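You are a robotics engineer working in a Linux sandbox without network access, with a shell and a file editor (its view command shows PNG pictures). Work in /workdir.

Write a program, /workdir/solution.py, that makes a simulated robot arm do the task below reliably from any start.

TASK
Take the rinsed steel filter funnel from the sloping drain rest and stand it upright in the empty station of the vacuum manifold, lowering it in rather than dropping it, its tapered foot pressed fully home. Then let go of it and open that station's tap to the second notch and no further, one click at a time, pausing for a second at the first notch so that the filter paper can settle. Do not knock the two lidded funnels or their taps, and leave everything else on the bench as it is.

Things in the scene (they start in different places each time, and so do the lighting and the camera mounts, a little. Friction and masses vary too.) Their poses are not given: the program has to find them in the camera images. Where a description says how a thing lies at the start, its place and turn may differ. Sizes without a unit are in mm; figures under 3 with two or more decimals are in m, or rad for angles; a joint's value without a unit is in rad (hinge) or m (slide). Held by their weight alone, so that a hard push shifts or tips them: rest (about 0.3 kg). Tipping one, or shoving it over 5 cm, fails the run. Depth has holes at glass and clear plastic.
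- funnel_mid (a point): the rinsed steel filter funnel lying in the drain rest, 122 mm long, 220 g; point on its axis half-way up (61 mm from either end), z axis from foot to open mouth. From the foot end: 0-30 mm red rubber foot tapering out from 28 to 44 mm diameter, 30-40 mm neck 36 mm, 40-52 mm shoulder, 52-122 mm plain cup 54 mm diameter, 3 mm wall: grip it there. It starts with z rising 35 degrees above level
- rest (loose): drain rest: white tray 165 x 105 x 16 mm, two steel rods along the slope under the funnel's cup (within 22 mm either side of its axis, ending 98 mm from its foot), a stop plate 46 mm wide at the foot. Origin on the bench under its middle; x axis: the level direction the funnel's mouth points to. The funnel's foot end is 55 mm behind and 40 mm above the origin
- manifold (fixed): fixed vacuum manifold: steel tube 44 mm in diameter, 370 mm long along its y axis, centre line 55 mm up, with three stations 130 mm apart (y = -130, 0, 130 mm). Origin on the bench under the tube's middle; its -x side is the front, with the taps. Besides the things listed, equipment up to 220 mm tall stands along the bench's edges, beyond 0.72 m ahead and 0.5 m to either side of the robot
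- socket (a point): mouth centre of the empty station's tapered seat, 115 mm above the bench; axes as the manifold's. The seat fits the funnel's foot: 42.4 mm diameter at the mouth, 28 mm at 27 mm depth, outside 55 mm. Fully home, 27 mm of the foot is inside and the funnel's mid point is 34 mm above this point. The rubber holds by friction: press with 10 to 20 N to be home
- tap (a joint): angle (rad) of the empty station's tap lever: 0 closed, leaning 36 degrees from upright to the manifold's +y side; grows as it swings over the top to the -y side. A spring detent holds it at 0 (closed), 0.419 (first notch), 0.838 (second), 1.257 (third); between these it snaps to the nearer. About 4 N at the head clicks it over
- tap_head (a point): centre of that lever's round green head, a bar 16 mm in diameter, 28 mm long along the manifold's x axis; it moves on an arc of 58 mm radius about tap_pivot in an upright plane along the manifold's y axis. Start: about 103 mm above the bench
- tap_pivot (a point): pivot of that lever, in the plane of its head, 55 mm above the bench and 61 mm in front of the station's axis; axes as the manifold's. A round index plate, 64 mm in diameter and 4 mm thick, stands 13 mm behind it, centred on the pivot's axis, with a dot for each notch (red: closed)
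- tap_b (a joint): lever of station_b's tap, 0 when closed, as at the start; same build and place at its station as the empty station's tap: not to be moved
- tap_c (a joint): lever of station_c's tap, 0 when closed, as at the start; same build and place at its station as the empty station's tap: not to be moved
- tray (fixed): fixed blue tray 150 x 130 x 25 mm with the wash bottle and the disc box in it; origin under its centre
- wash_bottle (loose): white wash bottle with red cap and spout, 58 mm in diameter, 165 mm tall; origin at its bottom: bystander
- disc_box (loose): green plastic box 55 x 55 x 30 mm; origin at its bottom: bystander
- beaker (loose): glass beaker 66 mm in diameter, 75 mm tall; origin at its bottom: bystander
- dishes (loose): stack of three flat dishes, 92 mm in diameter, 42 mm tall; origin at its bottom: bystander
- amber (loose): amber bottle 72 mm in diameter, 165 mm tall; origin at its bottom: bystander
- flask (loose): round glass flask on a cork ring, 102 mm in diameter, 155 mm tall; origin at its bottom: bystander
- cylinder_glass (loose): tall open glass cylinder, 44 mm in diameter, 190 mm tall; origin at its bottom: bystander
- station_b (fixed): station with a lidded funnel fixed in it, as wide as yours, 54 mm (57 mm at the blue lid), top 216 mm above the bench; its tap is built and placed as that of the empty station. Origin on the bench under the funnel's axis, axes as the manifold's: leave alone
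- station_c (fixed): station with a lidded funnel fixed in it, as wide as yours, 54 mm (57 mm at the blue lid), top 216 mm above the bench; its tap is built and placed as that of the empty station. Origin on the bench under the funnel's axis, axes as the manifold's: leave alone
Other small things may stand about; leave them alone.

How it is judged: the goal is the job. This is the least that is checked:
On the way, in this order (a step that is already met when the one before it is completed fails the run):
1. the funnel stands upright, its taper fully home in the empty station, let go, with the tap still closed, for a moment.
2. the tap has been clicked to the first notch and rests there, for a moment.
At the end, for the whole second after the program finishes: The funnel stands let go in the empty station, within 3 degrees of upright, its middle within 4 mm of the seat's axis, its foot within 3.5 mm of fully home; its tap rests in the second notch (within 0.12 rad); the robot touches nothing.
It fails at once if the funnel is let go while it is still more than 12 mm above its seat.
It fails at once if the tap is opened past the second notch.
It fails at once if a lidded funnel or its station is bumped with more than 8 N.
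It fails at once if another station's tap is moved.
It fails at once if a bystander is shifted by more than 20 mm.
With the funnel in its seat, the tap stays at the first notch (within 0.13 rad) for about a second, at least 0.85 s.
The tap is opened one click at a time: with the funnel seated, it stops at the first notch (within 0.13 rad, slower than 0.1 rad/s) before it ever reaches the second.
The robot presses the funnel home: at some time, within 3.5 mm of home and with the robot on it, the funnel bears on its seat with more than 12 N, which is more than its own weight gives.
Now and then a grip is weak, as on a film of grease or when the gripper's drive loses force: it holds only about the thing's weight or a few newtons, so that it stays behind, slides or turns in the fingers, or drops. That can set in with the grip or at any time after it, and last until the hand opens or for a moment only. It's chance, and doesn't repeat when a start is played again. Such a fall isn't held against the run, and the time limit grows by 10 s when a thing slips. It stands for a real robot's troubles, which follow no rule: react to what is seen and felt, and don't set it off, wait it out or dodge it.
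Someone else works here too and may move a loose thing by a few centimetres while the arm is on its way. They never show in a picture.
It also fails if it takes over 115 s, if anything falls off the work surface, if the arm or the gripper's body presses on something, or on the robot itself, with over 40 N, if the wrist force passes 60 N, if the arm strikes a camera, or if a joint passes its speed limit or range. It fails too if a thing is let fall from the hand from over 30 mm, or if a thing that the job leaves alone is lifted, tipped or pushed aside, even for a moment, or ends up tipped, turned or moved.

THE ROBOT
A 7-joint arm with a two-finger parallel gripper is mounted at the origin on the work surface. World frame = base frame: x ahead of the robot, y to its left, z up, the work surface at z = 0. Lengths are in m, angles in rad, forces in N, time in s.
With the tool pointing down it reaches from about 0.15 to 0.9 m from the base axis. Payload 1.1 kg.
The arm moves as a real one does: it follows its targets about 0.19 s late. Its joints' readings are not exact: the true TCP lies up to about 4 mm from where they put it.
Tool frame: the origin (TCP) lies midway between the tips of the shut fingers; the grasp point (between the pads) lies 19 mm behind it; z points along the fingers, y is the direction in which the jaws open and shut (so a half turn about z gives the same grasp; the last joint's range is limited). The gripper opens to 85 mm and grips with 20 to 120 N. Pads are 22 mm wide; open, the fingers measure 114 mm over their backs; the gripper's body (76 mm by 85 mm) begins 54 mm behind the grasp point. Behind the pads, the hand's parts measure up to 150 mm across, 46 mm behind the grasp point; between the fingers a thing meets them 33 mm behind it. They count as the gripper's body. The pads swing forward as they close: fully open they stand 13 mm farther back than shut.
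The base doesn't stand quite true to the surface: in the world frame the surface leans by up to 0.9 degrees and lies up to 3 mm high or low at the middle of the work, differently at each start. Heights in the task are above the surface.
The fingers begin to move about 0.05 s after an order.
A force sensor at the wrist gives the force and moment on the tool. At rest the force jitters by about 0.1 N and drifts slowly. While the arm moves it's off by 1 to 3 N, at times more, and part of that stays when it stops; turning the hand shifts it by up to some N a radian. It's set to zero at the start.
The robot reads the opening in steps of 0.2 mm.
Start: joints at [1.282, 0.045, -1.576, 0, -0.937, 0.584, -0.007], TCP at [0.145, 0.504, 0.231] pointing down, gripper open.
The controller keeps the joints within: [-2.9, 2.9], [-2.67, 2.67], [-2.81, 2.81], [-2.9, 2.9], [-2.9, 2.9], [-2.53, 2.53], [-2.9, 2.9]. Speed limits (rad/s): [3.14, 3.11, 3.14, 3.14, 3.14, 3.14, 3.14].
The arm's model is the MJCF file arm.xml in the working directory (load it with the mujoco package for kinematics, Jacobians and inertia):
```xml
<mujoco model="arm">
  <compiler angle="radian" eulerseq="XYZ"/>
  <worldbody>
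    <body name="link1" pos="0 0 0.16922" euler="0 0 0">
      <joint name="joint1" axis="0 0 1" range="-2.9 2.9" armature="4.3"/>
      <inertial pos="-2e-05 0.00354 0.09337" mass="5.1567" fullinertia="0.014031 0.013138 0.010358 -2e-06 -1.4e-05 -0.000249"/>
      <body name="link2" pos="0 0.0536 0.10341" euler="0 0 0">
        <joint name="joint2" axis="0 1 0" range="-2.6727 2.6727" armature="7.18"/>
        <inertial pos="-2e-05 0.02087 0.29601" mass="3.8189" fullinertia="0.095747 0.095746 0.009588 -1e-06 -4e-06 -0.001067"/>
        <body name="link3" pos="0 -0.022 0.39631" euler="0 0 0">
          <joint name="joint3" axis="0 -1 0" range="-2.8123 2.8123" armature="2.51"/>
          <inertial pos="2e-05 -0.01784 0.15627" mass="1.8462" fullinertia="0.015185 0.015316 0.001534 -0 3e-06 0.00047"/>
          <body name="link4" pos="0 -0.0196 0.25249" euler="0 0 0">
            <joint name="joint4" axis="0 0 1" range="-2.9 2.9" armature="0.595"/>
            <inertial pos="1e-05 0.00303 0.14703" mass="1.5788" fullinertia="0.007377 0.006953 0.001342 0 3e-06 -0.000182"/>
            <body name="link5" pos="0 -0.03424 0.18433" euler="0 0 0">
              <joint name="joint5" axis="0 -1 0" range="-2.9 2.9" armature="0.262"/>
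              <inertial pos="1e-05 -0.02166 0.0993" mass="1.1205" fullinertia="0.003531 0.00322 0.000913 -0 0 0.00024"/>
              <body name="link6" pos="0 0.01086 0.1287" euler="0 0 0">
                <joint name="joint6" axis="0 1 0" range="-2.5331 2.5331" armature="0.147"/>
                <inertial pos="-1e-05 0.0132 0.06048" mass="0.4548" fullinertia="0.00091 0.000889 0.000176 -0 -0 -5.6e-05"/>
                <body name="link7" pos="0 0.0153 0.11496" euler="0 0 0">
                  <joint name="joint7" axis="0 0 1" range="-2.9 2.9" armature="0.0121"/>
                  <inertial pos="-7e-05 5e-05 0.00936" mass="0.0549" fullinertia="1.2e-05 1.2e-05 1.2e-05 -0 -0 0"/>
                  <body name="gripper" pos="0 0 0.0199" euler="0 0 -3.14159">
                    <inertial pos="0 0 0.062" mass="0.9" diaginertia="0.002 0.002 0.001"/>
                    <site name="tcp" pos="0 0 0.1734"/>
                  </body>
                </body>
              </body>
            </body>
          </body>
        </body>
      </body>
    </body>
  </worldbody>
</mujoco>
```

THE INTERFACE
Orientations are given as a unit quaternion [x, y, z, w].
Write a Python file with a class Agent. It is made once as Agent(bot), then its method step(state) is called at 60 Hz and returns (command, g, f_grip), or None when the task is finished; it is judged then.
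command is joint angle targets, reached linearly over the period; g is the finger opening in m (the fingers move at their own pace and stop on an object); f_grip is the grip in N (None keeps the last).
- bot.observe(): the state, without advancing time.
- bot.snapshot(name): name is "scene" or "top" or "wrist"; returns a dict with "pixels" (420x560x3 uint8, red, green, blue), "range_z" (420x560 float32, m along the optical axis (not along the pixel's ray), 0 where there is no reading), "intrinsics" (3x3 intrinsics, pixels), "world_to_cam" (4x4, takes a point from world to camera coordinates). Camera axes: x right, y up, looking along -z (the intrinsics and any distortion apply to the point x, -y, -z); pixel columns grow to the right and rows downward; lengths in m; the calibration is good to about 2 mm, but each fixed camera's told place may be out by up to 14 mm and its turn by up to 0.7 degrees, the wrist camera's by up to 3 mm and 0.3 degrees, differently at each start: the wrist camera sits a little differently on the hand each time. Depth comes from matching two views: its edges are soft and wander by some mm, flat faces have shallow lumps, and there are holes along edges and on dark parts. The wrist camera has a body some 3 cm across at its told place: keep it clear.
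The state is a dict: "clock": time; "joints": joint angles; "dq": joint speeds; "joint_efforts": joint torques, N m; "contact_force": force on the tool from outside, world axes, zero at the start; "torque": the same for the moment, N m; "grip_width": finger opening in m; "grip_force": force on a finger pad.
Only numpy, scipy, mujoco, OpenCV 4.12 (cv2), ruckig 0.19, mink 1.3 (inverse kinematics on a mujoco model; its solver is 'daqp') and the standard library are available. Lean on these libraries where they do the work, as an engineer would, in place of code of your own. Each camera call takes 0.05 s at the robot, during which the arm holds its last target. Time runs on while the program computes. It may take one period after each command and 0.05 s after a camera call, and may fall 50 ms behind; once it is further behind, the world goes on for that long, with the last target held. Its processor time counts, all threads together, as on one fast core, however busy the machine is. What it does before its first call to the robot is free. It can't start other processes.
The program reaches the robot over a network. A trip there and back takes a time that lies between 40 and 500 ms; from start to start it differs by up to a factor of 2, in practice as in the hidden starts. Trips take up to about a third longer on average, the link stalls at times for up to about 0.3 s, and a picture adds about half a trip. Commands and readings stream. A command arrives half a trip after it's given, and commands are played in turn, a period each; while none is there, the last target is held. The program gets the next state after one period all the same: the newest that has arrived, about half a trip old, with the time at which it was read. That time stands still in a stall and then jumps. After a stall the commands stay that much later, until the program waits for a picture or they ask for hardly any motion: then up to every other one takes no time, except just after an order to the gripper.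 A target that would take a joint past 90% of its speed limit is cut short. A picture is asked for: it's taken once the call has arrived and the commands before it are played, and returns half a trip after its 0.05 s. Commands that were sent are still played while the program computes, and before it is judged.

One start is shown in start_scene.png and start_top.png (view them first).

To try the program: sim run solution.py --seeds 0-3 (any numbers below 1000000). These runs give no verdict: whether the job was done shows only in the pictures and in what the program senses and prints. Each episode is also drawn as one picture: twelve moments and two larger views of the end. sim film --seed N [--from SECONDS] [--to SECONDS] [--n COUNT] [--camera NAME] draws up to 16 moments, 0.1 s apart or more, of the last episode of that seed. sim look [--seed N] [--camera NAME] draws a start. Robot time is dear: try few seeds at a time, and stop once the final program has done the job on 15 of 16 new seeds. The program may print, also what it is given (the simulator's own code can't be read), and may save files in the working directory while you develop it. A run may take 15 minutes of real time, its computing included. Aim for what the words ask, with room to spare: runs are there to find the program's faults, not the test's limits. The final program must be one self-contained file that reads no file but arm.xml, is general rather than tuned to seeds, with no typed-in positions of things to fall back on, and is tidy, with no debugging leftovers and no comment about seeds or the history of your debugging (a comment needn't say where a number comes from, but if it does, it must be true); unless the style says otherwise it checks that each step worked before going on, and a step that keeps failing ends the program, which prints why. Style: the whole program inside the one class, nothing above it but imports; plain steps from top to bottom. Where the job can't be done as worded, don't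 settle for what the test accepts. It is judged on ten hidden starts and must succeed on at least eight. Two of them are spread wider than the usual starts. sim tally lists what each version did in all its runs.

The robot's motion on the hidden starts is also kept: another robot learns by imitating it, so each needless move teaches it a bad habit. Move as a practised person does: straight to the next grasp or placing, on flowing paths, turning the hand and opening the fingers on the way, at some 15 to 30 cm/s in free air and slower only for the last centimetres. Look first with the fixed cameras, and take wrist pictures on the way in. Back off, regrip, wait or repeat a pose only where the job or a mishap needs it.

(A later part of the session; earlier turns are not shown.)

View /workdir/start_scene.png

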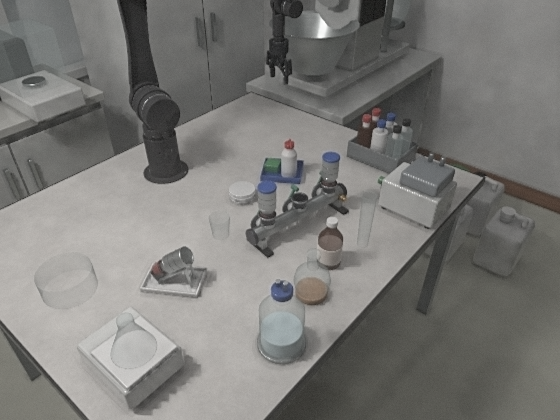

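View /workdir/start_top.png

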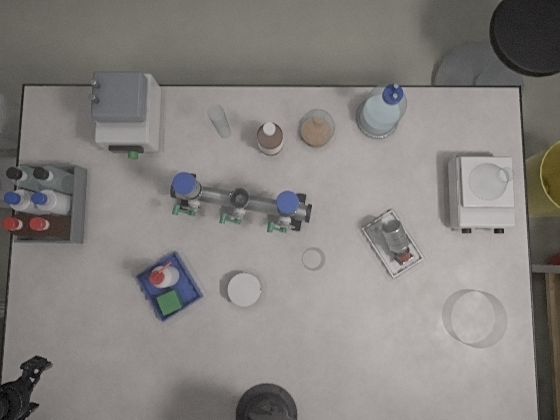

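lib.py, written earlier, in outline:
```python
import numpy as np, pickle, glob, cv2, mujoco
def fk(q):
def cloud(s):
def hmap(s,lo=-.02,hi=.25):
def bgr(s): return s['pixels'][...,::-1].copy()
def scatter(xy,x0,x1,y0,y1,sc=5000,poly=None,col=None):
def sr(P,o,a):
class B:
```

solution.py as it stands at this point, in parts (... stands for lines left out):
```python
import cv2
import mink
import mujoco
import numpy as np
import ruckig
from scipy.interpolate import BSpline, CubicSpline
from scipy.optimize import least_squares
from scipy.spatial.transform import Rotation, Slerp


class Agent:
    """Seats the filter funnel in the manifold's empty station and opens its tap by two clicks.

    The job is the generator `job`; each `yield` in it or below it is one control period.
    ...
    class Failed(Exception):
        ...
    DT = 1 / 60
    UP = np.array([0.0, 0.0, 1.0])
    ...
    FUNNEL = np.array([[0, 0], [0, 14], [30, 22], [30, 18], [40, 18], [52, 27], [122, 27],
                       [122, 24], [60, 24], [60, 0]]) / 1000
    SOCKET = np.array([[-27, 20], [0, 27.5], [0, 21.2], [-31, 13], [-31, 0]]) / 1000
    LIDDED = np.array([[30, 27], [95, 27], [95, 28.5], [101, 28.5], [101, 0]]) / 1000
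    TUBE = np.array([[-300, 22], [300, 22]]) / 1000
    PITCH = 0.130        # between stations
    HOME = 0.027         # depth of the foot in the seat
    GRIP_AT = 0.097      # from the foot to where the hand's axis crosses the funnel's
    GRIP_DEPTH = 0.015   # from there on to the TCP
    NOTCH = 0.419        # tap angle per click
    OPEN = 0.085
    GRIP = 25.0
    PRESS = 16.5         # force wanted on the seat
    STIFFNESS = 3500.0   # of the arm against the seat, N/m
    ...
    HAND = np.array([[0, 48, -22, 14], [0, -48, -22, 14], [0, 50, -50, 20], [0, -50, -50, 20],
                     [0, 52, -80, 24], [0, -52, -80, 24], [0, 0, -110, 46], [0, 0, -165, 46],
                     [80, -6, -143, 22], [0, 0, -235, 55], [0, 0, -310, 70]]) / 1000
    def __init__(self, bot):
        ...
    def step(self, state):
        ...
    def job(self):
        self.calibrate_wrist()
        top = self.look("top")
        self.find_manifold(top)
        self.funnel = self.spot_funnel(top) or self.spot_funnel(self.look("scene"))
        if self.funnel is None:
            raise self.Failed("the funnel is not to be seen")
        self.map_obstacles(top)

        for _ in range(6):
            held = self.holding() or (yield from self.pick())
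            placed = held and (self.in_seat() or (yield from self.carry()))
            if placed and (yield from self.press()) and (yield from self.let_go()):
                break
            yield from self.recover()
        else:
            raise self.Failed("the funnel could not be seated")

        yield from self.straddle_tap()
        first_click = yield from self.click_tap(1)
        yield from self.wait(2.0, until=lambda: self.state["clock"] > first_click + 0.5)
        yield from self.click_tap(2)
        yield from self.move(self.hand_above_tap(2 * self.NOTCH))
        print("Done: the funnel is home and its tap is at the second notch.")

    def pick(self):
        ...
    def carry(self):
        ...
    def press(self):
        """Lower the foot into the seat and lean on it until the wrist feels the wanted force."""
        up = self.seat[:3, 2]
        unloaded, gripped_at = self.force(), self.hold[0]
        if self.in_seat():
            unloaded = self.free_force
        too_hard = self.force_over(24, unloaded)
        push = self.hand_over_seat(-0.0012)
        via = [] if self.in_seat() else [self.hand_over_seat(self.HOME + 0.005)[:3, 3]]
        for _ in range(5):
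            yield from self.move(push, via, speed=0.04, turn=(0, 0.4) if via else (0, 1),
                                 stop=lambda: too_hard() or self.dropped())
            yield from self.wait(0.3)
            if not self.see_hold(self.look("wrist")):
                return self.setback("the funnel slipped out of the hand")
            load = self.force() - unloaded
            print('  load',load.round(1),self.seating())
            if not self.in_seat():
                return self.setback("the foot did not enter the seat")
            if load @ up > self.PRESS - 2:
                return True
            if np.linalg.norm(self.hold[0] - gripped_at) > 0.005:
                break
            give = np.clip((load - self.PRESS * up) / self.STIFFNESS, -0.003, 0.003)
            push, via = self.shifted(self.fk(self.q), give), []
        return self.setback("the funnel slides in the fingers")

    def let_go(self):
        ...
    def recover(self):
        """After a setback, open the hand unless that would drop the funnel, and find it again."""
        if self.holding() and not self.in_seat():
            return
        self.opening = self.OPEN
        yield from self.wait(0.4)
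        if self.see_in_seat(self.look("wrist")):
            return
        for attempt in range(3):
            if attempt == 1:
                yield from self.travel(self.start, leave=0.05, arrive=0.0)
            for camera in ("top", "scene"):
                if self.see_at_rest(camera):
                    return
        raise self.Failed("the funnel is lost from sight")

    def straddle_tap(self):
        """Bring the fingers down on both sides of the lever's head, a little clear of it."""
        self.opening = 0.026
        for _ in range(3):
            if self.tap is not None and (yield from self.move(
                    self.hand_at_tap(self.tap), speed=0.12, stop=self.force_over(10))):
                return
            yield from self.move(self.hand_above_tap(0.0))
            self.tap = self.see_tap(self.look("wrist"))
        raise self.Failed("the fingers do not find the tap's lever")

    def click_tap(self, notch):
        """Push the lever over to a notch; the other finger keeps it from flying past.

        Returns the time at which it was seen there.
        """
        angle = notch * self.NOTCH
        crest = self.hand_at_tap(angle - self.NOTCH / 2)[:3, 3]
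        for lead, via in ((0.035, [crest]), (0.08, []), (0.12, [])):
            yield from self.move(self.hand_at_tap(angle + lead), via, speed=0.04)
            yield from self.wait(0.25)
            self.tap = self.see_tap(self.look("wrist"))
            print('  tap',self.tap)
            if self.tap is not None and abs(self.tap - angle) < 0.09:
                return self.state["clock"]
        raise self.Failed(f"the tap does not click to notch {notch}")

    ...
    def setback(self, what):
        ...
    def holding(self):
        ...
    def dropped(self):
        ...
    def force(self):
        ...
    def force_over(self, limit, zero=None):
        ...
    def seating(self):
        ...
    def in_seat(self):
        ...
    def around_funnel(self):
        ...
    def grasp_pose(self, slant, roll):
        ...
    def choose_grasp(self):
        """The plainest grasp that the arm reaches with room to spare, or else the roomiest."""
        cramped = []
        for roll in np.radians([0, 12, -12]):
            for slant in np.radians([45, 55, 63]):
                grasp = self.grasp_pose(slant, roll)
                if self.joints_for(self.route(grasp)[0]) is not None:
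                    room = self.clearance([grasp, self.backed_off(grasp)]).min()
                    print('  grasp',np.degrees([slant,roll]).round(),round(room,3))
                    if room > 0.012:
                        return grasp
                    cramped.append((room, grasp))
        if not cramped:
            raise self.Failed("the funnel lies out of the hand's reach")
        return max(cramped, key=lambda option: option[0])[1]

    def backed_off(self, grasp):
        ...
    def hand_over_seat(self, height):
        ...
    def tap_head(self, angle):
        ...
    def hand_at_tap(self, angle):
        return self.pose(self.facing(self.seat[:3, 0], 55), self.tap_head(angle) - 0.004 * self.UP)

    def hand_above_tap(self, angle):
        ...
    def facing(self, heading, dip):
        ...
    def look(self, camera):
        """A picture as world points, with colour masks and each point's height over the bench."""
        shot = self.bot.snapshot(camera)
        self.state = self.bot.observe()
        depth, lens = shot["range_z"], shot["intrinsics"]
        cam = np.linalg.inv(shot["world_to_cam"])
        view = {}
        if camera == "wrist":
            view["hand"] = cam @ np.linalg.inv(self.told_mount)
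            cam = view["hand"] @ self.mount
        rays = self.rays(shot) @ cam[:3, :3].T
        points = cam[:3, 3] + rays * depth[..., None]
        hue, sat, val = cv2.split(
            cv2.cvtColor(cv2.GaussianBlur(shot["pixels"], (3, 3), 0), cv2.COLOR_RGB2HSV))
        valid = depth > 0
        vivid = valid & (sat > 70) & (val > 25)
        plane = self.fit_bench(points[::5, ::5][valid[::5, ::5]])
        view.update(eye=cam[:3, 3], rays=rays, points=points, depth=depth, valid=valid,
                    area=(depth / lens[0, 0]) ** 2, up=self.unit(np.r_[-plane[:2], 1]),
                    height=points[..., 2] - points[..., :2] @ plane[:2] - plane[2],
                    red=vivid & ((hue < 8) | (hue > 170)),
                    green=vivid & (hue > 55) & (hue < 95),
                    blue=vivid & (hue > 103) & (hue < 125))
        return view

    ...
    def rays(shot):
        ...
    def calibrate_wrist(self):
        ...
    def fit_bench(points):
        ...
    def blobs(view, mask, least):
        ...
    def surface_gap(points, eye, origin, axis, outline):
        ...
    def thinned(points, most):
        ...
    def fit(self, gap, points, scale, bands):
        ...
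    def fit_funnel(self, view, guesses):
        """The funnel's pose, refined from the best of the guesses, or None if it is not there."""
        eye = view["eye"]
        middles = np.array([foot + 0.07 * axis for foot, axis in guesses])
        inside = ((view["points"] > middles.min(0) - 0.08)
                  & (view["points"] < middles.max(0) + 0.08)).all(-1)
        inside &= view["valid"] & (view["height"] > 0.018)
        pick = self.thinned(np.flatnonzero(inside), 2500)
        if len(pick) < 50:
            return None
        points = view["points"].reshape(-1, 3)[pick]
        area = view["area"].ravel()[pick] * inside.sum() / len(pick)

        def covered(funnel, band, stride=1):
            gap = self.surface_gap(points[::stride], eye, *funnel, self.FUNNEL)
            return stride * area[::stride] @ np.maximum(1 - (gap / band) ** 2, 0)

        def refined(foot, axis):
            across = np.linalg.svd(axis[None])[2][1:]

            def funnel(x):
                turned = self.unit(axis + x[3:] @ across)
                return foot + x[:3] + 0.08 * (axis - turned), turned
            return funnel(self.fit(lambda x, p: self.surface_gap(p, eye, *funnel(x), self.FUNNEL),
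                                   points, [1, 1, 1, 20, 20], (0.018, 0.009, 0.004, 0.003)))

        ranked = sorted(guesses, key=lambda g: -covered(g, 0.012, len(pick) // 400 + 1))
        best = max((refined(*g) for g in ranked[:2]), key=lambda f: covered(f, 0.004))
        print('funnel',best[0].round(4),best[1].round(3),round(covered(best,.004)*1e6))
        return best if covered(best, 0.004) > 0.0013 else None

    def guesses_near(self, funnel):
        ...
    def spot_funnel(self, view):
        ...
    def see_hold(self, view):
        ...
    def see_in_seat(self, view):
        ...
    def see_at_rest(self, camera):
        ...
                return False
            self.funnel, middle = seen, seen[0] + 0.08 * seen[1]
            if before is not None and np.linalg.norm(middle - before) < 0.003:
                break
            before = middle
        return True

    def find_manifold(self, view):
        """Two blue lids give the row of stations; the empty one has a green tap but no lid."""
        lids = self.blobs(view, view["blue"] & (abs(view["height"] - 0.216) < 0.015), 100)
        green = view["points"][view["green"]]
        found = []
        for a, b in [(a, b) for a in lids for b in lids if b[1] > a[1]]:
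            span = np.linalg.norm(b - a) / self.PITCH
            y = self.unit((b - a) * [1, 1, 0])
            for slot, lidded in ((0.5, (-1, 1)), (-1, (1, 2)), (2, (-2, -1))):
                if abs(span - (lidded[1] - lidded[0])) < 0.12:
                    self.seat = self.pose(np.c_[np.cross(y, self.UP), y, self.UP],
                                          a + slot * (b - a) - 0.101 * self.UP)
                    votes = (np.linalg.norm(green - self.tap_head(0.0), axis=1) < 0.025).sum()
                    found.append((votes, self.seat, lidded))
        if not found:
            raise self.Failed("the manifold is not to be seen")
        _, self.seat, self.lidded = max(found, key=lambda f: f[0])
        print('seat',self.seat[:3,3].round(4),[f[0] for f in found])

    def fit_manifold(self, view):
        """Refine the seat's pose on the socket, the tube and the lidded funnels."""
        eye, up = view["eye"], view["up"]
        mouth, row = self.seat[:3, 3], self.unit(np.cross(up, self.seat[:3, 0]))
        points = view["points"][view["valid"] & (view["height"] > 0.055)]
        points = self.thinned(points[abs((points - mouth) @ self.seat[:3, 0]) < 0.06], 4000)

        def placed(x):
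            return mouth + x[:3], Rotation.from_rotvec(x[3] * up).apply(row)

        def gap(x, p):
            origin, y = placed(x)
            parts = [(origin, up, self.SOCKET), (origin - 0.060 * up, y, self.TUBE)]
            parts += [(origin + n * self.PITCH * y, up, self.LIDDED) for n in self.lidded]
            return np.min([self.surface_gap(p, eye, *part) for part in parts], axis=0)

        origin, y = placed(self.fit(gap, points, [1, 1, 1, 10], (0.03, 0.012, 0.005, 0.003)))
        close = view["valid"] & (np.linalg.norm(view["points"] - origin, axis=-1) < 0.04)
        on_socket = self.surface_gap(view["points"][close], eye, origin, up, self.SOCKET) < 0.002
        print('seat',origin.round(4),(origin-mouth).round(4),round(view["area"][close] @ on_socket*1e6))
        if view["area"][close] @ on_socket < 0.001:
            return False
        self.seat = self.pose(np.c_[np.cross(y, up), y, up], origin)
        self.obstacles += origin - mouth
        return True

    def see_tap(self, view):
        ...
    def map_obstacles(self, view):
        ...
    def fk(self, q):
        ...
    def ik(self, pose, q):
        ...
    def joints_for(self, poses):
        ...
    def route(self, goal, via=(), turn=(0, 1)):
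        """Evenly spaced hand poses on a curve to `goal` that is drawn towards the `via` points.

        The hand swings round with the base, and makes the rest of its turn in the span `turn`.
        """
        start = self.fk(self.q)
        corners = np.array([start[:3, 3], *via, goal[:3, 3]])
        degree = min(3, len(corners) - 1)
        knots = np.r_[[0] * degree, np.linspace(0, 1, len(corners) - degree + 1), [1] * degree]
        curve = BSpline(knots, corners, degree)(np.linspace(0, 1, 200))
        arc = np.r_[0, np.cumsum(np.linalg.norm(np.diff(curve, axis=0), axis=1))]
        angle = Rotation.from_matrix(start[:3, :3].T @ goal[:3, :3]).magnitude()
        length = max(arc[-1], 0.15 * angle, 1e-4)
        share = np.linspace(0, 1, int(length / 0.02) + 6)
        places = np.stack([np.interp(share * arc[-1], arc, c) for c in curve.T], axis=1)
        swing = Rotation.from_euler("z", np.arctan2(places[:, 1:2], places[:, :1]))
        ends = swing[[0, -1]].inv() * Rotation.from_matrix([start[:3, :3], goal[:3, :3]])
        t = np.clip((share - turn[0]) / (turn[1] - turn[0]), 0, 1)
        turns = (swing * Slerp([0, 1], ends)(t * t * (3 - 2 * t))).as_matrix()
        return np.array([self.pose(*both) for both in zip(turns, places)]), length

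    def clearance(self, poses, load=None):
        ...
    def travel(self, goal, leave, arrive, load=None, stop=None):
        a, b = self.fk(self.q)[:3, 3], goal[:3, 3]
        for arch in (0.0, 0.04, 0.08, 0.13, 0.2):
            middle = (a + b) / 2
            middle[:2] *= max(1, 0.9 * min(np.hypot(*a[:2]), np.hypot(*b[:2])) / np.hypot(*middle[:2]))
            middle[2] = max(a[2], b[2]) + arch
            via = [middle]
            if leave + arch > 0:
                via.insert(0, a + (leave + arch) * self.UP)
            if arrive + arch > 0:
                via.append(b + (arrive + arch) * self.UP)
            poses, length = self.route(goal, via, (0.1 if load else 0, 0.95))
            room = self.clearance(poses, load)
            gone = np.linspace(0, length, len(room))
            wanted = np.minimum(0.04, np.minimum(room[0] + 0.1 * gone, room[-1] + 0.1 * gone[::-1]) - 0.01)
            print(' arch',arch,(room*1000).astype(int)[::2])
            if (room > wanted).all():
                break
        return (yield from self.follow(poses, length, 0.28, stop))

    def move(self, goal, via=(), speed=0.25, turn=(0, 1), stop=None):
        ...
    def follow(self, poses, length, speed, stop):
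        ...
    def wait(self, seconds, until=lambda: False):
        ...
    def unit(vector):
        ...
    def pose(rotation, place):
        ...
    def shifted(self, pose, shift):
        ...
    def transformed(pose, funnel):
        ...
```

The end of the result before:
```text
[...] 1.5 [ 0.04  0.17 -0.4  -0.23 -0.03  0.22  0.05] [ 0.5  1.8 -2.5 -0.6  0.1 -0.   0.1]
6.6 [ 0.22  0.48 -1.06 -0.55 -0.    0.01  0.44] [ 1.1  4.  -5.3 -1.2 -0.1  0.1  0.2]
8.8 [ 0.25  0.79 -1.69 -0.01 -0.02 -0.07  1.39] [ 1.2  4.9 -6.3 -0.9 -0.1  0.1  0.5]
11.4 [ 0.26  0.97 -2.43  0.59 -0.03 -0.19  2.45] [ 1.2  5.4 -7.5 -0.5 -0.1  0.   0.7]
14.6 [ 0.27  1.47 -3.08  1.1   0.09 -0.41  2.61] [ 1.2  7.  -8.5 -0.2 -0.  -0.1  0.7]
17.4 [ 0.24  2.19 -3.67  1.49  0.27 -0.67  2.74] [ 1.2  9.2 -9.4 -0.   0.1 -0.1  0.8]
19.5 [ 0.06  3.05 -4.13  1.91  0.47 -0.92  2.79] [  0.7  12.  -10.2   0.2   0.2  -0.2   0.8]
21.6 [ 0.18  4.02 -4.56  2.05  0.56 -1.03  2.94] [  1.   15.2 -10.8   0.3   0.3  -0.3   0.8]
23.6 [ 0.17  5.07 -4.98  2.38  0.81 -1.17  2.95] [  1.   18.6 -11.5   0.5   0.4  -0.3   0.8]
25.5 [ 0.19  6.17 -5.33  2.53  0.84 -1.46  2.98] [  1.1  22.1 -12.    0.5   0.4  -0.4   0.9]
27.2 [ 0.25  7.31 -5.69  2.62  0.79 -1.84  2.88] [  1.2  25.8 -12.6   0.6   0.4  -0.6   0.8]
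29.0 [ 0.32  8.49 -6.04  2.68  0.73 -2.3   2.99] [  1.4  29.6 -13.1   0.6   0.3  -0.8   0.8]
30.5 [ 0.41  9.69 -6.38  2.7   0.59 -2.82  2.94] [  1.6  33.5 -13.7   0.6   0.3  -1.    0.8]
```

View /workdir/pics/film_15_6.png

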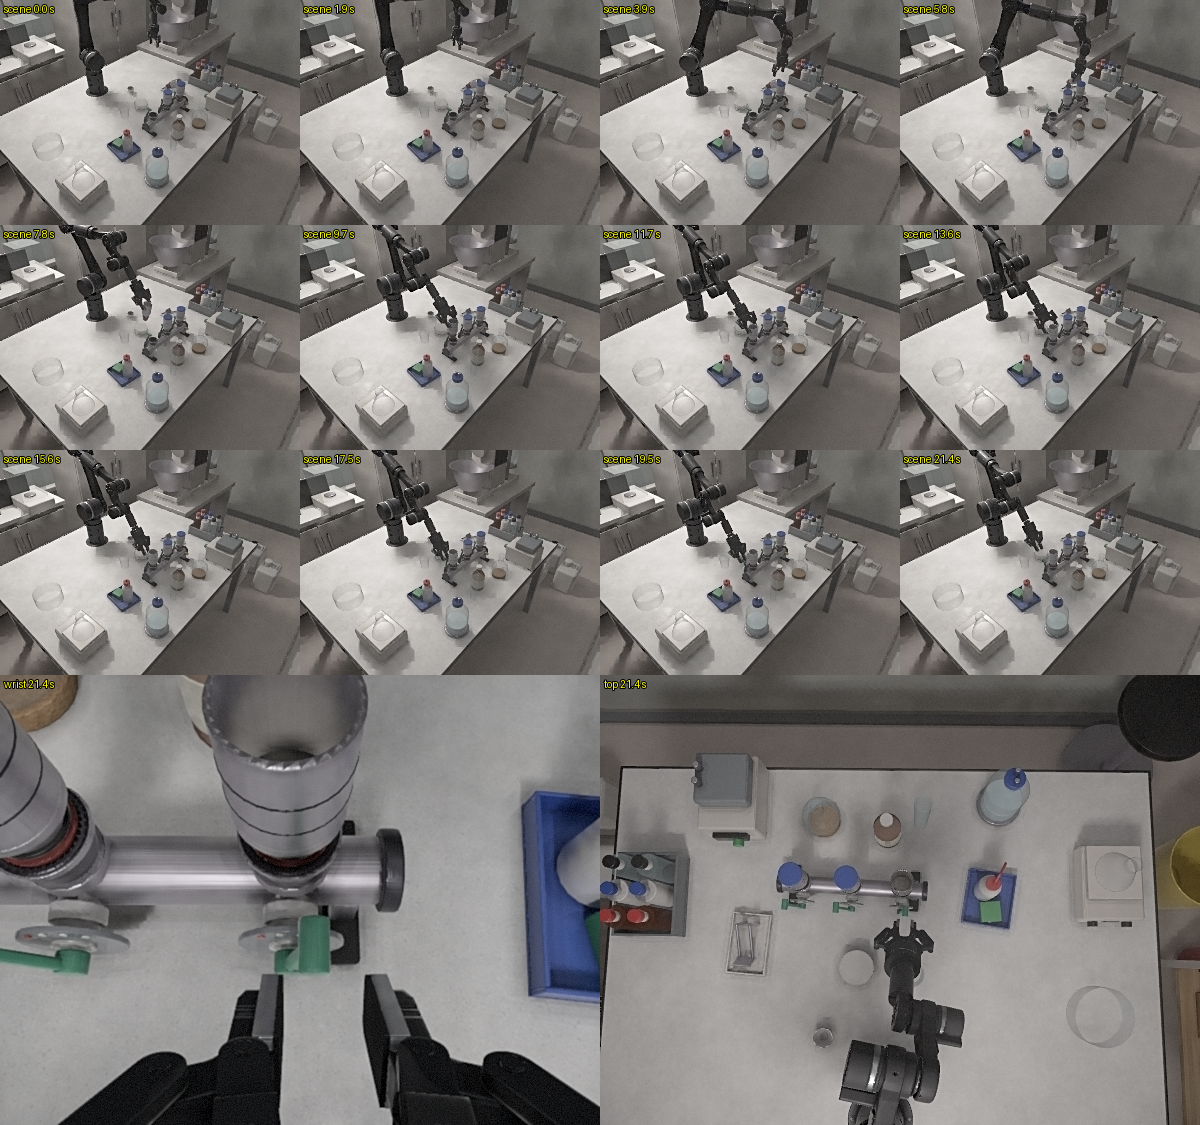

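```bash
cd /workdir; python - <<'E'
s=open('solution.py').read()
def rep(a,b):
    global s
    assert s.count(a)==1,(s.count(a),a); s=s.replace(a,b)
rep('''        return self.pose(self.facing(self.seat[:3, 0], 55), self.tap_head(angle) - 0.004 * self.UP)
''','''        """Fingertips beside the head, the pushing pad the nearer one.

        The hand rises a little faster than the head, so that the pad's friction helps it over.
        """
        offset = [0, -0.0025, -0.007 + 0.0035 * angle / self.NOTCH]
        return self.pose(self.facing(self.seat[:3, 0], 55),
                         self.tap_head(angle) + self.seat[:3, :3] @ offset)
''')
rep("((0.035, [crest]), (0.08, []), (0.12, []))","((0.0, [crest]), (0.04, []), (0.08, []))")
rep("        crest = self.hand_at_tap(angle - self.NOTCH / 2)[:3, 3]\n","        crest = self.hand_at_tap(angle - self.NOTCH / 2)[:3, 3] + 0.002 * self.UP\n")
rep('''stop=self.force_over(10))):
                return
''','''stop=self.force_over(10))):
                yield from self.wait(0.15)
                return
''')
rep("self.hand_over_seat(-0.0012)","self.hand_over_seat(-0.003)")
rep("np.minimum(0.04, np.minimum(room[0] + 0.1 * gone, room[-1] + 0.1 * gone[::-1]) - 0.01)","np.minimum(room[0] + 0.4 * gone, room[-1] + 0.4 * gone[::-1]) - 0.025")
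rep("(room > wanted).all()","(room > np.minimum(wanted, 0.04)).all()")
a=s.index("    def find_manifold"); b=s.index("    def fit_manifold")
s=s[:a]+'''    def find_manifold(self, view):
        """Two blue lids give the row of stations; the empty one is where the tube runs on."""
        lids = self.blobs(view, view["blue"] & (abs(view["height"] - 0.216) < 0.015), 100)
        raised = view["points"][view["valid"] & (view["height"] > 0.04)]
        found = []
        for a, b in [(a, b) for a in lids for b in lids if b[1] > a[1]]:
            span = np.linalg.norm(b - a) / self.PITCH
            y = self.unit((b - a) * [1, 1, 0])
            for slot, lidded in ((0.5, (-1, 1)), (-1, (1, 2)), (2, (-2, -1))):
                if abs(span - (lidded[1] - lidded[0])) < 0.12:
                    mouth = a + slot * (b - a) - 0.101 * self.UP
                    near = raised[np.linalg.norm(raised - mouth, axis=1) < 0.085]
                    gap = self.manifold_gap(near, view["eye"], mouth, y, self.UP, ())
                    seat = self.pose(np.c_[np.cross(y, self.UP), y, self.UP], mouth)
                    found.append(((gap < 0.006).sum(), seat, lidded))
        if not found:
            raise self.Failed("the manifold is not to be seen")
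        _, self.seat, self.lidded = max(found, key=lambda f: f[0])
        print('seat',self.seat[:3,3].round(4),[int(f[0]) for f in found])

    def manifold_gap(self, points, eye, mouth, y, up, lidded):
        parts = [(mouth, up, self.SOCKET), (mouth - 0.060 * up, y, self.TUBE)]
        parts += [(mouth + n * self.PITCH * y, up, self.LIDDED) for n in lidded]
        return np.min([self.surface_gap(points, eye, *part) for part in parts], axis=0)

'''+s[b:]
a=s.index("        def gap(x, p):\n            origin"); b=s.index("        origin, y = placed(self.fit")
s=s[:a]+'''        def gap(x, p):
            return self.manifold_gap(p, eye, *placed(x), up, self.lidded)

'''+s[b:]
rep('''        vivid = valid & (sat > 70) & (val > 25)''','''        vivid = valid & (sat > 60) & (val > 20)''')
open('solution.py','w').write(s)
E
mv data/r_* old
cat > t6.py <<'E'
from lib import *
import solution,io,contextlib
class B:
    def snapshot(s,n): return s.d[n]
    def observe(s): return s.st
def make(f):
    d=pickle.load(open(f,'rb')); b=B()
    if 'snaps' in d: b.d={'wrist':d['snaps'][0][3],'top':d['snaps'][1][3]}; b.st=d['log'][0][0]
    else: b.d=d; b.st=d['st']
    A=solution.Agent(b); A.calibrate_wrist(); top=A.look('top'); A.find_manifold(top); A.funnel=A.spot_funnel(top); A.map_obstacles(top)
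    return A,top,b
if __name__=='__main__':
  for f in sorted(glob.glob('data/p0*'))+['old/r_1799214341.706.pkl']:
    A,top,b=make(f)
    for cam in b.d:
        if cam=='wrist': continue
        v=A.look(cam); print(cam,'true',end=' '); A.fit_funnel(v,A.guesses_near(A.funnel))
        out=[]
        for x in (.25,.35,.45,.55,.65):
          for y in (-.3,-.15,0,.15,.3):
            for ax in ([0,1.,0],[.819,0,.574]):
                ax=np.array(ax); fo=np.array([x,y,.035])-.06*ax*[1,1,0]
                if np.linalg.norm(fo-A.funnel[0])<.2: continue
                s=io.StringIO()
                with contextlib.redirect_stdout(s): A.fit_funnel(v,A.guesses_near((fo,ax)))
                if s.getvalue(): out.append((int(s.getvalue().split()[-1]),s.getvalue().strip()))
        print('  false',sorted(out)[-2:])
E
python t6.py
cat > t7.py <<'E'
from t6 import *
A,top,b=make(sorted(glob.glob('data/p0*'))[0]); A.obstacles=A.obstacles[:0]
q0=np.array([-0.24,-0.4,-2.06,0.03,-0.89,-0.02,-0.06])
for pos in ([.35,-.2],[.5,.2],[.25,.3],[.65,-.3]):
  row=[]
  for yaw in range(0,360,15):
    A.q=q0; az=np.arctan2(pos[1],pos[0])+np.radians(yaw); ax=np.array([np.cos(az),np.sin(az),0]); A.funnel=(np.r_[pos,.027]-.08*ax,ax)
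    s=io.StringIO(); stage='g'
    try:
      with contextlib.redirect_stdout(s):
        g=A.choose_grasp(); stage='t'; n=0
        for _ in A.travel(A.backed_off(g),0,.05): n+=1
        stage='g2'; g=A.choose_grasp()
        for _ in A.move(g): n+=1
        A.hold=A.transformed(np.linalg.inv(g),A.funnel); stage='c'
        x,y,up=A.seat[:3,:3].T; spot=A.seat[:3,3]-.105*x+.07*y+.13*up
        for _ in A.travel(A.pose(A.facing(x+A.unit(spot*[1,1,0]),55),spot),.1,0,A.hold): n+=1
        stage='h'
        for _ in A.move(A.hand_over_seat(0)): n+=1
      row.append(f'{yaw}:{n/60:.0f}s')
    except A.Failed as e: row.append(f'{yaw}:X{stage}')
  print(pos,' '.join(row))
E
python t7.py
```

```text
seat [ 0.6488 -0.0867  0.1227] [1, 717]
funnel [0.298  0.3725 0.0498] [ 0.777 -0.215  0.591] 3899
seat [ 0.6488 -0.0867  0.1227] [1, 717]
funnel [0.298  0.3725 0.0498] [ 0.777 -0.215  0.591] 3899
[0.35, -0.2] 0:5s 15:5s 30:5s 45:5s 60:5s 75:5s 90:5s 105:6s 120:6s 135:6s 150:6s 165:8s 180:Xc 195:6s 210:6s 225:6s 240:6s 255:6s 270:6s 285:6s 300:6s 315:6s 330:5s 345:5s
[0.5, 0.2] 0:6s 15:6s 30:6s 45:6s 60:6s 75:6s 90:6s 105:6s 120:6s 135:6s 150:6s 165:6s 180:Xc 195:6s 210:6s 225:5s 240:5s 255:5s 270:5s 285:5s 300:5s 315:6s 330:6s 345:6s
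[0.25, 0.3] 0:7s 15:7s 30:7s 45:7s 60:7s 75:7s 90:7s 105:7s 120:7s 135:7s 150:7s 165:8s 180:Xc 195:9s 210:7s 225:7s 240:7s 255:7s 270:7s 285:7s 300:7s 315:7s 330:7s 345:7s
[0.65, -0.3] 0:Xt 15:Xt 30:Xt 45:6s 60:6s 75:6s 90:6s 105:6s 120:6s 135:6s 150:6s 165:7s 180:Xc 195:7s 210:6s 225:6s 240:6s 255:6s 270:6s 285:6s 300:6s 315:6s 330:Xt 345:Xt
Traceback (most recent call last):
  File "/workdir/t6.py", line 17, in <module>
    v=A.look(cam); print(cam,'true',end=' '); A.fit_funnel(v,A.guesses_near(A.funnel))
  File "/workdir/solution.py", line 337, in look
    depth, lens = shot["range_z"], shot["intrinsics"]
                  ~~~~^^^^^^^^^^^
KeyError: 'range_z'
```

```bash
cd /workdir; cat > rep.py <<'E'
s=open('solution.py').read()
def rep(a,b):
    global s
    assert s.count(a)==1,(s.count(a),a); s=s.replace(a,b); open('solution.py','w').write(s)
E
python - <<'E'
from rep import *
rep('''        t = np.clip((share - turn[0]) / (turn[1] - turn[0]), 0, 1)
        turns = (swing * Slerp([0, 1], ends)(t * t * (3 - 2 * t))).as_matrix()
''','''        twist = (ends[0].inv() * ends[1]).as_rotvec()
        if abs(self.q[6] + twist[2]) > 4:  # the short way round is beyond the last joint's range
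            twist *= 1 - 2 * np.pi / np.linalg.norm(twist)
        t = np.clip((share - turn[0]) / (turn[1] - turn[0]), 0, 1)
        turns = swing * ends[0] * Rotation.from_rotvec(np.outer(t * t * (3 - 2 * t), twist))
''')
rep("zip(turns, places)","zip(turns.as_matrix(), places)")
rep("import Rotation, Slerp","import Rotation")
rep('''                if self.joints_for(self.route(grasp)[0]) is not None:
''','''                way_in = [*self.route(self.backed_off(grasp))[0], grasp]
                if self.joints_for(way_in[:-1]) and self.joints_for(way_in):
''')
E
sed -i "s/if cam=='wrist': continue/if cam in('wrist','st'): continue/" t6.py; python t7.py;  python t6.py
```

```text
seat [ 0.6488 -0.0867  0.1227] [1, 717]
funnel [0.298  0.3725 0.0498] [ 0.777 -0.215  0.591] 3899
[0.35, -0.2] 0:5s 15:5s 30:5s 45:5s 60:5s 75:5s 90:5s 105:6s 120:6s 135:6s 150:6s 165:8s 180:11s 195:6s 210:6s 225:6s 240:6s 255:6s 270:6s 285:6s 300:6s 315:6s 330:5s 345:5s
[0.5, 0.2] 0:6s 15:6s 30:6s 45:6s 60:6s 75:6s 90:6s 105:6s 120:6s 135:6s 150:6s 165:6s 180:13s 195:6s 210:6s 225:5s 240:5s 255:5s 270:5s 285:5s 300:5s 315:6s 330:6s 345:6s
[0.25, 0.3] 0:7s 15:7s 30:7s 45:7s 60:7s 75:7s 90:7s 105:7s 120:7s 135:7s 150:7s 165:8s 180:9s 195:7s 210:7s 225:7s 240:7s 255:7s 270:7s 285:7s 300:7s 315:7s 330:7s 345:7s
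[0.65, -0.3] 0:7s 15:7s 30:7s 45:6s 60:6s 75:6s 90:6s 105:6s 120:6s 135:6s 150:6s 165:7s 180:9s 195:7s 210:6s 225:6s 240:6s 255:6s 270:6s 285:6s 300:6s 315:6s 330:7s 345:7s
seat [ 0.6488 -0.0867  0.1227] [1, 717]
funnel [0.298  0.3725 0.0498] [ 0.777 -0.215  0.591] 3899
top true funnel [0.2979 0.3726 0.0492] [ 0.775 -0.213  0.596] 3886
  false [(2110, 'funnel [ 0.3814 -0.0306  0.0371] [-0.     0.998 -0.067] 2110'), (2124, 'funnel [ 0.3687 -0.0286  0.0363] [ 0.195  0.979 -0.057] 2124')]
scene true funnel [0.2805 0.3755 0.0569] [ 0.776 -0.185  0.604] 2124
  false [(1939, 'funnel [0.7738 0.3378 0.0171] [-0.091  0.14   0.986] 1939'), (2034, 'funnel [ 0.6048 -0.2774  0.0661] [0.048 0.997 0.066] 2034')]
seat [0.505  0.0654 0.1243] [29, 660]
funnel [0.5246 0.2302 0.0481] [ 0.798 -0.096  0.596] 3684
top true funnel [0.5241 0.2307 0.0474] [ 0.795 -0.101  0.598] 3679
  false [(2003, 'funnel [ 0.3322 -0.1217  0.0391] [-0.088  0.978 -0.189] 2003'), (2076, 'funnel [ 0.3478 -0.1599  0.03  ] [-0.171  0.985 -0.039] 2076')]
scene true funnel [0.5084 0.2398 0.0327] [ 0.751 -0.056  0.658] 2622
  false [(2081, 'funnel [ 0.4782 -0.0023  0.065 ] [ 0.15   0.984 -0.091] 2081'), (2245, 'funnel [0.4816 0.0089 0.0648] [ 0.145  0.985 -0.091] 2245')]
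seat [ 0.6489 -0.262   0.1164] [664, 29]
funnel [0.565  0.6731 0.0536] [ 0.141 -0.954  0.266] 582
funnel [ 0.5088 -0.4452  0.038 ] [0.751 0.296 0.591] 4144
top true funnel [ 0.5092 -0.4452  0.0386] [0.751 0.3   0.588] 4228
  false [(2052, 'funnel [ 0.64   -0.1512  0.053 ] [ 0.109  0.994 -0.012] 2052'), (2080, 'funnel [ 0.3776 -0.1405  0.0299] [ 0.985 -0.023 -0.168] 2080')]
scene true funnel [ 0.5042 -0.4346  0.0202] [0.737 0.275 0.617] 3264
  false [(1935, 'funnel [0.4982 0.2188 0.0068] [0.176 0.414 0.893] 1935'), (2056, 'funnel [ 0.6462 -0.0647  0.0509] [-0.09   0.99  -0.107] 2056')]
seat [0.5014 0.1141 0.1097] [42, 688]
funnel [ 0.3129 -0.3232  0.0331] [ 0.769 -0.344  0.539] 3572
top true funnel [ 0.3121 -0.3227  0.0315] [ 0.764 -0.344  0.546] 3578
  false [(2068, 'funnel [ 0.363  -0.0779  0.0267] [ 0.915  0.358 -0.188] 2068'), (2166, 'funnel [ 0.3908 -0.1306  0.0269] [ 0.212  0.965 -0.153] 2166')]
scene true funnel [ 0.3176 -0.3514  0.0398] [ 0.832 -0.228  0.506] 1750
  false [(1834, 'funnel [ 0.5461 -0.2106  0.0118] [0.475 0.271 0.837] 1834'), (1853, 'funnel [ 0.5543 -0.1078  0.0507] [-0.28   0.959 -0.031] 1853')]
seat [ 0.6336 -0.0599  0.1063] [0, 716]
funnel [ 0.28   -0.3874  0.0326] [ 0.761 -0.295  0.578] 3954
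top true funnel [ 0.2799 -0.3872  0.0328] [ 0.763 -0.296  0.575] 3929
  false [(2008, 'funnel [ 0.2651 -0.1267  0.0203] [ 0.997 -0.059 -0.05 ] 2008'), (2109, 'funnel [ 0.601  -0.2041  0.0427] [ 0.25   0.968 -0.015] 2109')]
scene true funnel [ 0.2786 -0.3864  0.0879] [ 0.907 -0.359 -0.219] 1165
  false [(2227, 'funnel [ 0.6017 -0.2578  0.0641] [0.065 0.997 0.047] 2227'), (2437, 'funnel [0.3819 0.2527 0.0265] [-0.073  0.13   0.989] 2437')]
seat [ 0.642  -0.0848  0.1086] [641, 60]
funnel [0.3868 0.2428 0.0324] [0.8   0.081 0.594] 3763
top true funnel [0.3866 0.2433 0.0331] [0.805 0.072 0.589] 3761
  false [(2116, 'funnel [0.4137 0.0087 0.0187] [-0.028  0.999 -0.047] 2116'), (2117, 'funnel [0.4236 0.0095 0.0193] [-0.103  0.993 -0.055] 2117')]
scene true funnel [0.3714 0.2305 0.0324] [0.796 0.118 0.594] 2396
  false [(2591, 'funnel [ 0.3935 -0.3824  0.0052] [-0.09   0.152  0.984] 2591'), (2595, 'funnel [ 0.3965 -0.3806  0.0021] [-0.128  0.123  0.984] 2595')]
seat [ 0.5955 -0.0537  0.1217] [673, 30]
funnel [0.3971 0.3611 0.043 ] [ 0.819 -0.056  0.57 ] 3675
top true funnel [0.3971 0.3608 0.0425] [ 0.815 -0.056  0.577] 3673
  false [(2128, 'funnel [ 0.3851 -0.0214  0.035 ] [ 0.091  0.993 -0.079] 2128'), (2158, 'funnel [ 0.394  -0.0216  0.0345] [-0.037  0.997 -0.072] 2158')]
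```

```bash
cd /workdir; python - <<'E'
from rep import *
rep("> 0.0013 else None","> 0.0026 else None")
rep('self.spot_funnel(self.look("scene"))','self.spot_funnel(self.look("top"))')
rep('("top", "scene")','("wrist", "top")')
E
cat solution.py devtail.py > dev.py; sim run dev.py --seeds 7-14 | grep -v '^     move\|^    funnel\|drawn'
```

```text
seed 7: ran (21.07 s, 0.78 s of it while the program computed)
  peaks (forces smoothed over 0.04 s; joint_speed as a share of its limit): {'wrist_N': 26.83, 'joint_speed': 0.33}
  printed:
    seat [ 0.6368 -0.0282  0.1133] [685]
      grasp [45.  0.] 0.026
     arch 0.0 [179 176 176 182 192 208 193 176 162 148 137 135 128 113]
      grasp [45.  0.] 0.033
     arch 0.0 [-19  -6  21  46  68  91 105  93  82  76  79  76]
      hold [ 0.0007  0.0001 -0.0133] 40.6 -0.002
    seat [ 0.6369 -0.0295  0.1168] [ 0.     -0.0013  0.0036] 2133
      hold [ 0.0006  0.     -0.0133] 40.4 -0.004
      hold [ 0.0006 -0.     -0.0134] 41.7 -0.001
      load [-6.8  7.2 12.1] (np.float64(0.00042617507120188206), np.float64(0.0013267054708744983), np.float64(0.016140352131447863))
      hold [ 0.0007  0.0001 -0.0136] 42.3 -0.001
      load [-13.3   1.2  24.6] (np.float64(0.0004273817653469049), np.float64(0.0018944778425651532), np.float64(0.021314763335919428))
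      seated (np.float64(-0.00015752752951869384), np.float64(0.0005480249311288224), np.float64(0.004627541497260074)) tap 1.6653345369377348e-16
      tap 0.41000000000000053
      tap 0.830000000000001
    Done: the funnel is home and its tap is at the second notch.
    saved data/r_1799214562.114.pkl
seed 8: ran (24.75 s, 0.7 s of it while the program computed)
  peaks (forces smoothed over 0.04 s; joint_speed as a share of its limit): {'wrist_N': 25.44, 'joint_speed': 0.23}
  printed:
    seat [0.7019 0.0771 0.1178] [706]
      grasp [45.  0.] 0.028
     arch 0.0 [175 179 190 206 226 228 200 175 156 143 140 144 155 164 168 165 157 153
     152 149 145 147 156 161 143 132 125 113]
      grasp [45.  0.] 0.026
     arch 0.0 [-23  -9  19  43  69  94 120 142 130 120 119 122 121  96  78  69]
      hold [ 0.0001  0.0001 -0.0137] 44.8 -0.008
    seat [0.698  0.0829 0.1127] [-0.0039  0.0058 -0.0051] 2149
      hold [ 0.0001  0.0001 -0.0136] 44.8 -0.009
      hold [ 0.0002  0.0001 -0.0137] 45.8 -0.008
      load [-6.  -2.7  9.8] (np.float64(0.00031025949565067004), np.float64(0.0010596311251304268), np.float64(0.012460144379419428))
      hold [ 0.0001  0.0001 -0.0139] 46.6 -0.009
      load [-14.   -1.8  23. ] (np.float64(0.00024961172285731595), np.float64(0.0014192398077836617), np.float64(0.01998509052699492))
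      seated (np.float64(0.00025511399791213266), np.float64(0.0005780167027360536), np.float64(0.001482460881897616)) tap 1.6653345369377348e-16
      tap 0.42000000000000054
      tap 0.840000000000001
    Done: the funnel is home and its tap is at the second notch.
    saved data/r_1799214569.473.pkl
seed 9: ran (23.41 s, 0.69 s of it while the program computed)
  peaks (forces smoothed over 0.04 s; joint_speed as a share of its limit): {'wrist_N': 26.52, 'joint_speed': 0.42}
  printed:
    seat [ 0.5932 -0.0812  0.1106] [681, 44]
      grasp [45.  0.] 0.024
     arch 0.0 [184 187 195 207 186 169 157 154 159 170 150 138 133 119 102  96  96 103
     102 109 114 116 124 118 106]
      grasp [45.  0.] 0.027
     arch 0.0 [-20 -13   7  24  41  57  75  93]
      hold [-0.0005  0.0001 -0.0135] 45.0 0.001
    seat [ 0.5805 -0.0902  0.114 ] [-0.0127 -0.009   0.0034] 2268
      hold [-0.0005  0.0001 -0.0136] 45.3 -0.001
      hold [-0.0004  0.0001 -0.0137] 46.1 0.004
      load [-6.4  2.2 11.8] (np.float64(0.00027242583873997653), np.float64(0.000772335910138855), np.float64(0.012209182938353451))
      hold [-0.0003 -0.     -0.0137] 46.5 0.006
      load [-9.   7.2 24.6] (np.float64(0.00014266411005693994), np.float64(0.001021764711820799), np.float64(0.017504000045776184))
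      seated (np.float64(0.00016772902945573834), np.float64(0.00037833575792990893), np.float64(0.0023913135266682064)) tap -0.009999999999999842
      tap 0.42000000000000054
      tap 0.840000000000001
    Done: the funnel is home and its tap is at the second notch.
    saved data/r_1799214566.392.pkl
seed 10: ran (19.59 s, 0.61 s of it while the program computed)
  peaks (forces smoothed over 0.04 s; joint_speed as a share of its limit): {'wrist_N': 14.84, 'joint_speed': 0.45}
  printed:
    seat [0.5936 0.1074 0.1144] [69, 626]
      grasp [45.  0.] 0.027
     arch 0.0 [188 195 198 205 217 202 184 168 157 149 143 135 123 100]
      grasp [45.  0.] 0.025
     arch 0.0 [-21 -13   8  26  44  61  78  65]
      hold [-0.0007 -0.0001 -0.0139] 44.8 0.001
    seat [0.5926 0.1108 0.113 ] [-0.001   0.0033 -0.0015] 2183
      hold [-0.0007 -0.     -0.0139] 45.1 0.008
      hold [-0.0006 -0.     -0.0141] 46.0 0.005
      load [-6.9 -0.9 14.8] (np.float64(0.0011620025297809124), np.float64(0.0015259696496037298), np.float64(0.010923624530345743))
      seated (np.float64(0.0011781015611727792), np.float64(0.0007314308381929185), np.float64(0.005425056408478403)) tap 1.6653345369377348e-16
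      tap 0.41000000000000053
      tap 0.820000000000001
    Done: the funnel is home and its tap is at the second notch.
    saved data/r_1799214557.385.pkl
seed 11: ran (23.53 s, 0.73 s of it while the program computed)
  peaks (forces smoothed over 0.04 s; joint_speed as a share of its limit): {'wrist_N': 23.02, 'joint_speed': 0.45}
  printed:
    seat [0.5174 0.0214 0.1101] [48, 660]
      grasp [45.  0.] 0.023
     arch 0.0 [174 179 190 207 207 180 157 140 131 131 139 153 146 142 114  84  58  39
      38  34   8   0  22   9   9  32  59  88]
     arch 0.04 [174 195 211 229 230 206 185 170 160 158 165 178 179 159 127 100  79  64
      63  60  46  40  49  33  33  48  70  91  97]
     arch 0.08 [174 205 227 247 262 240 221 205 194 190 193 203 208 192 163 137 118 104
      98 102  87  79  80  72  61  63  73  88  98  97]
      grasp [45.  0.] 0.021
     arch 0.0 [-22 -14  13  38  33  17   9   8  13  28  46  48  53  57  67]
     arch 0.04 [-22 -12  19  49  70  56  42  38  33  31  40  60  57  58  69  76]
     arch 0.08 [-22 -12  21  52  82  80  74  73  63  52  51  57  74  66  67  75  85  67]
      hold [-0.      0.0002 -0.014 ] 45.0 -0.006
    seat [0.5267 0.0191 0.108 ] [ 0.0094 -0.0023 -0.0021] 2020
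      hold [-0.0002  0.0001 -0.0138] 45.3 -0.005
      hold [ 0.      0.0002 -0.014 ] 45.6 -0.007
      load [-5.1 -2.2 13.5] (np.float64(0.001086246139989134), np.float64(0.002001883099480135), np.float64(0.0024603834569767173))
      hold [ 0.      0.0002 -0.014 ] 45.8 -0.008
      load [-6.6 -4.2 23.5] (np.float64(0.0008960450603301313), np.float64(0.0021598278928098144), np.float64(0.004986922241412747))
      seated (np.float64(0.001005602134616649), np.float64(0.0006993633330473639), np.float64(0.0011555883607547827)) tap 0.020000000000000184
      tap 0.42000000000000054
      tap 0.830000000000001
    Done: the funnel is home and its tap is at the second notch.
    saved data/r_1799214599.876.pkl
seed 12: ran (21.22 s, 0.68 s of it while the program computed)
  peaks (forces smoothed over 0.04 s; joint_speed as a share of its limit): {'wrist_N': 26.75, 'joint_speed': 0.44}
  printed:
    seat [0.6273 0.0632 0.1109] [661]
      grasp [45.  0.] 0.021
     arch 0.0 [192 192 196 204 217 232 209 187 169 154 143 134 115  86]
      grasp [45.  0.] 0.023
     arch 0.0 [-23  -9  14  36  57  68  74  74  78  74]
      hold [ 0.0004 -0.     -0.0137] 45.0 0.003
    seat [0.626  0.0516 0.1181] [-0.0013 -0.0116  0.0071] 2198
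      hold [ 0.0005 -0.0001 -0.0137] 45.3 0.003
      hold [ 0.0005 -0.0001 -0.0138] 45.9 0.002
      load [-6.4 -1.5 12.6] (np.float64(0.0005879934906880858), np.float64(0.0014122736679215515), np.float64(0.005488989100570868))
      hold [ 0.0005  0.0001 -0.0139] 46.5 -0.004
      load [-8.9 -7.6 25.3] (np.float64(0.0004574285392344897), np.float64(0.0014341269898375684), np.float64(0.014067898516939372))
      seated (np.float64(0.00011971103318252421), np.float64(0.00038505816034144875), np.float64(0.0012103180224142362)) tap 1.6653345369377348e-16
      tap 0.42000000000000054
      tap 0.840000000000001
    Done: the funnel is home and its tap is at the second notch.
    saved data/r_1799214599.522.pkl
seed 13: ran (23.47 s, 0.72 s of it while the program computed)
  peaks (forces smoothed over 0.04 s; joint_speed as a share of its limit): {'wrist_N': 23.29, 'joint_speed': 0.46}
  printed:
    seat [0.5472 0.0977 0.1232] [736]
      grasp [45.  0.] 0.028
     arch 0.0 [182 187 198 197 182 173 171 173 154 131 116 109 111 110  74  40   8  -4
      11  -8 -10  21  51  84 102]
     arch 0.04 [182 204 218 216 202 192 189 192 172 149 131 122 122 129 100  72  51  41
      41  35  26  32  52  80 102 102]
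     arch 0.08 [182 213 235 240 226 217 212 214 200 177 159 148 145 147 137 112  93  82
      76  76  66  59  66  79  97 108 102]
      grasp [45.  0.] 0.026
     arch 0.0 [-25  -9  18  46  47  26   8   2   6  10  28  53  69]
     arch 0.04 [-25  -8  22  52  80  69  53  45  35  19  20  36  59  78]
     arch 0.08 [-25  -7  24  56  87  91  85  82  63  42  33  38  51  68  83  69]
     arch 0.13 [-25  -6  26  60  92 109 113 118 105  90  78  74  77  82  85  85  87  69]
      hold [-0.0001  0.0001 -0.0137] 44.9 -0.001
    seat [0.5335 0.0867 0.1158] [-0.0138 -0.0109 -0.0074] 2128
      hold [-0.      0.0001 -0.0138] 45.1 0.002
      hold [-0.      0.0001 -0.0138] 46.0 0.005
      load [-6.9 -2.3 13.9] (np.float64(0.0006205114162202326), np.float64(0.0011079970490243444), np.float64(0.010292030432953389))
      hold [ 0.0001  0.0002 -0.0138] 46.3 -0.001
      load [-5.3 -6.2 21.9] (np.float64(0.0005130132081353662), np.float64(0.0010640337546147596), np.float64(0.013470418734267055))
      seated (np.float64(0.0007697382001317261), np.float64(0.0008341747017055652), np.float64(0.00784976974240682)) tap 0.010000000000000175
      tap 0.43000000000000055
      tap 0.840000000000001
    Done: the funnel is home and its tap is at the second notch.
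    saved data/r_1799214605.040.pkl
seed 14: ran (21.62 s, 0.69 s of it while the program computed)
  peaks (forces smoothed over 0.04 s; joint_speed as a share of its limit): {'wrist_N': 22.05, 'joint_speed': 0.5}
  printed:
    seat [ 0.4974 -0.0615  0.1178] [729]
      grasp [45.  0.] 0.025
     arch 0.0 [129 140 156 176 200 225 206 185 166 152 143 120  91  72]
      grasp [45.  0.] 0.021
     arch 0.0 [-24 -14  13  32  28  29  43  50  58  74]
      hold [-0.0001  0.0001 -0.0136] 44.9 -0.002
    seat [ 0.497  -0.0775  0.1128] [-0.0004 -0.016  -0.005 ] 2233
      hold [-0.0003  0.     -0.0137] 45.0 -0.001
      hold [-0.0002 -0.0001 -0.0137] 45.6 0.002
      load [-5.8  7.5 13.7] (np.float64(0.0004752170467740881), np.float64(0.0020397429044790453), np.float64(0.008443905455878573))
      hold [-0.     -0.0001 -0.0138] 46.0 -0.0
      load [-6.1  7.4 19.6] (np.float64(0.0005049031192369303), np.float64(0.0020848301724893906), np.float64(0.010530196889494262))
      seated (np.float64(0.0006162960221486637), np.float64(0.0007304260118585336), np.float64(0.0021814125132553893)) tap -0.009999999999999842
      tap 0.41000000000000053
      tap 0.820000000000001
    Done: the funnel is home and its tap is at the second notch.
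    saved data/r_1799214606.680.pkl
8 run
```

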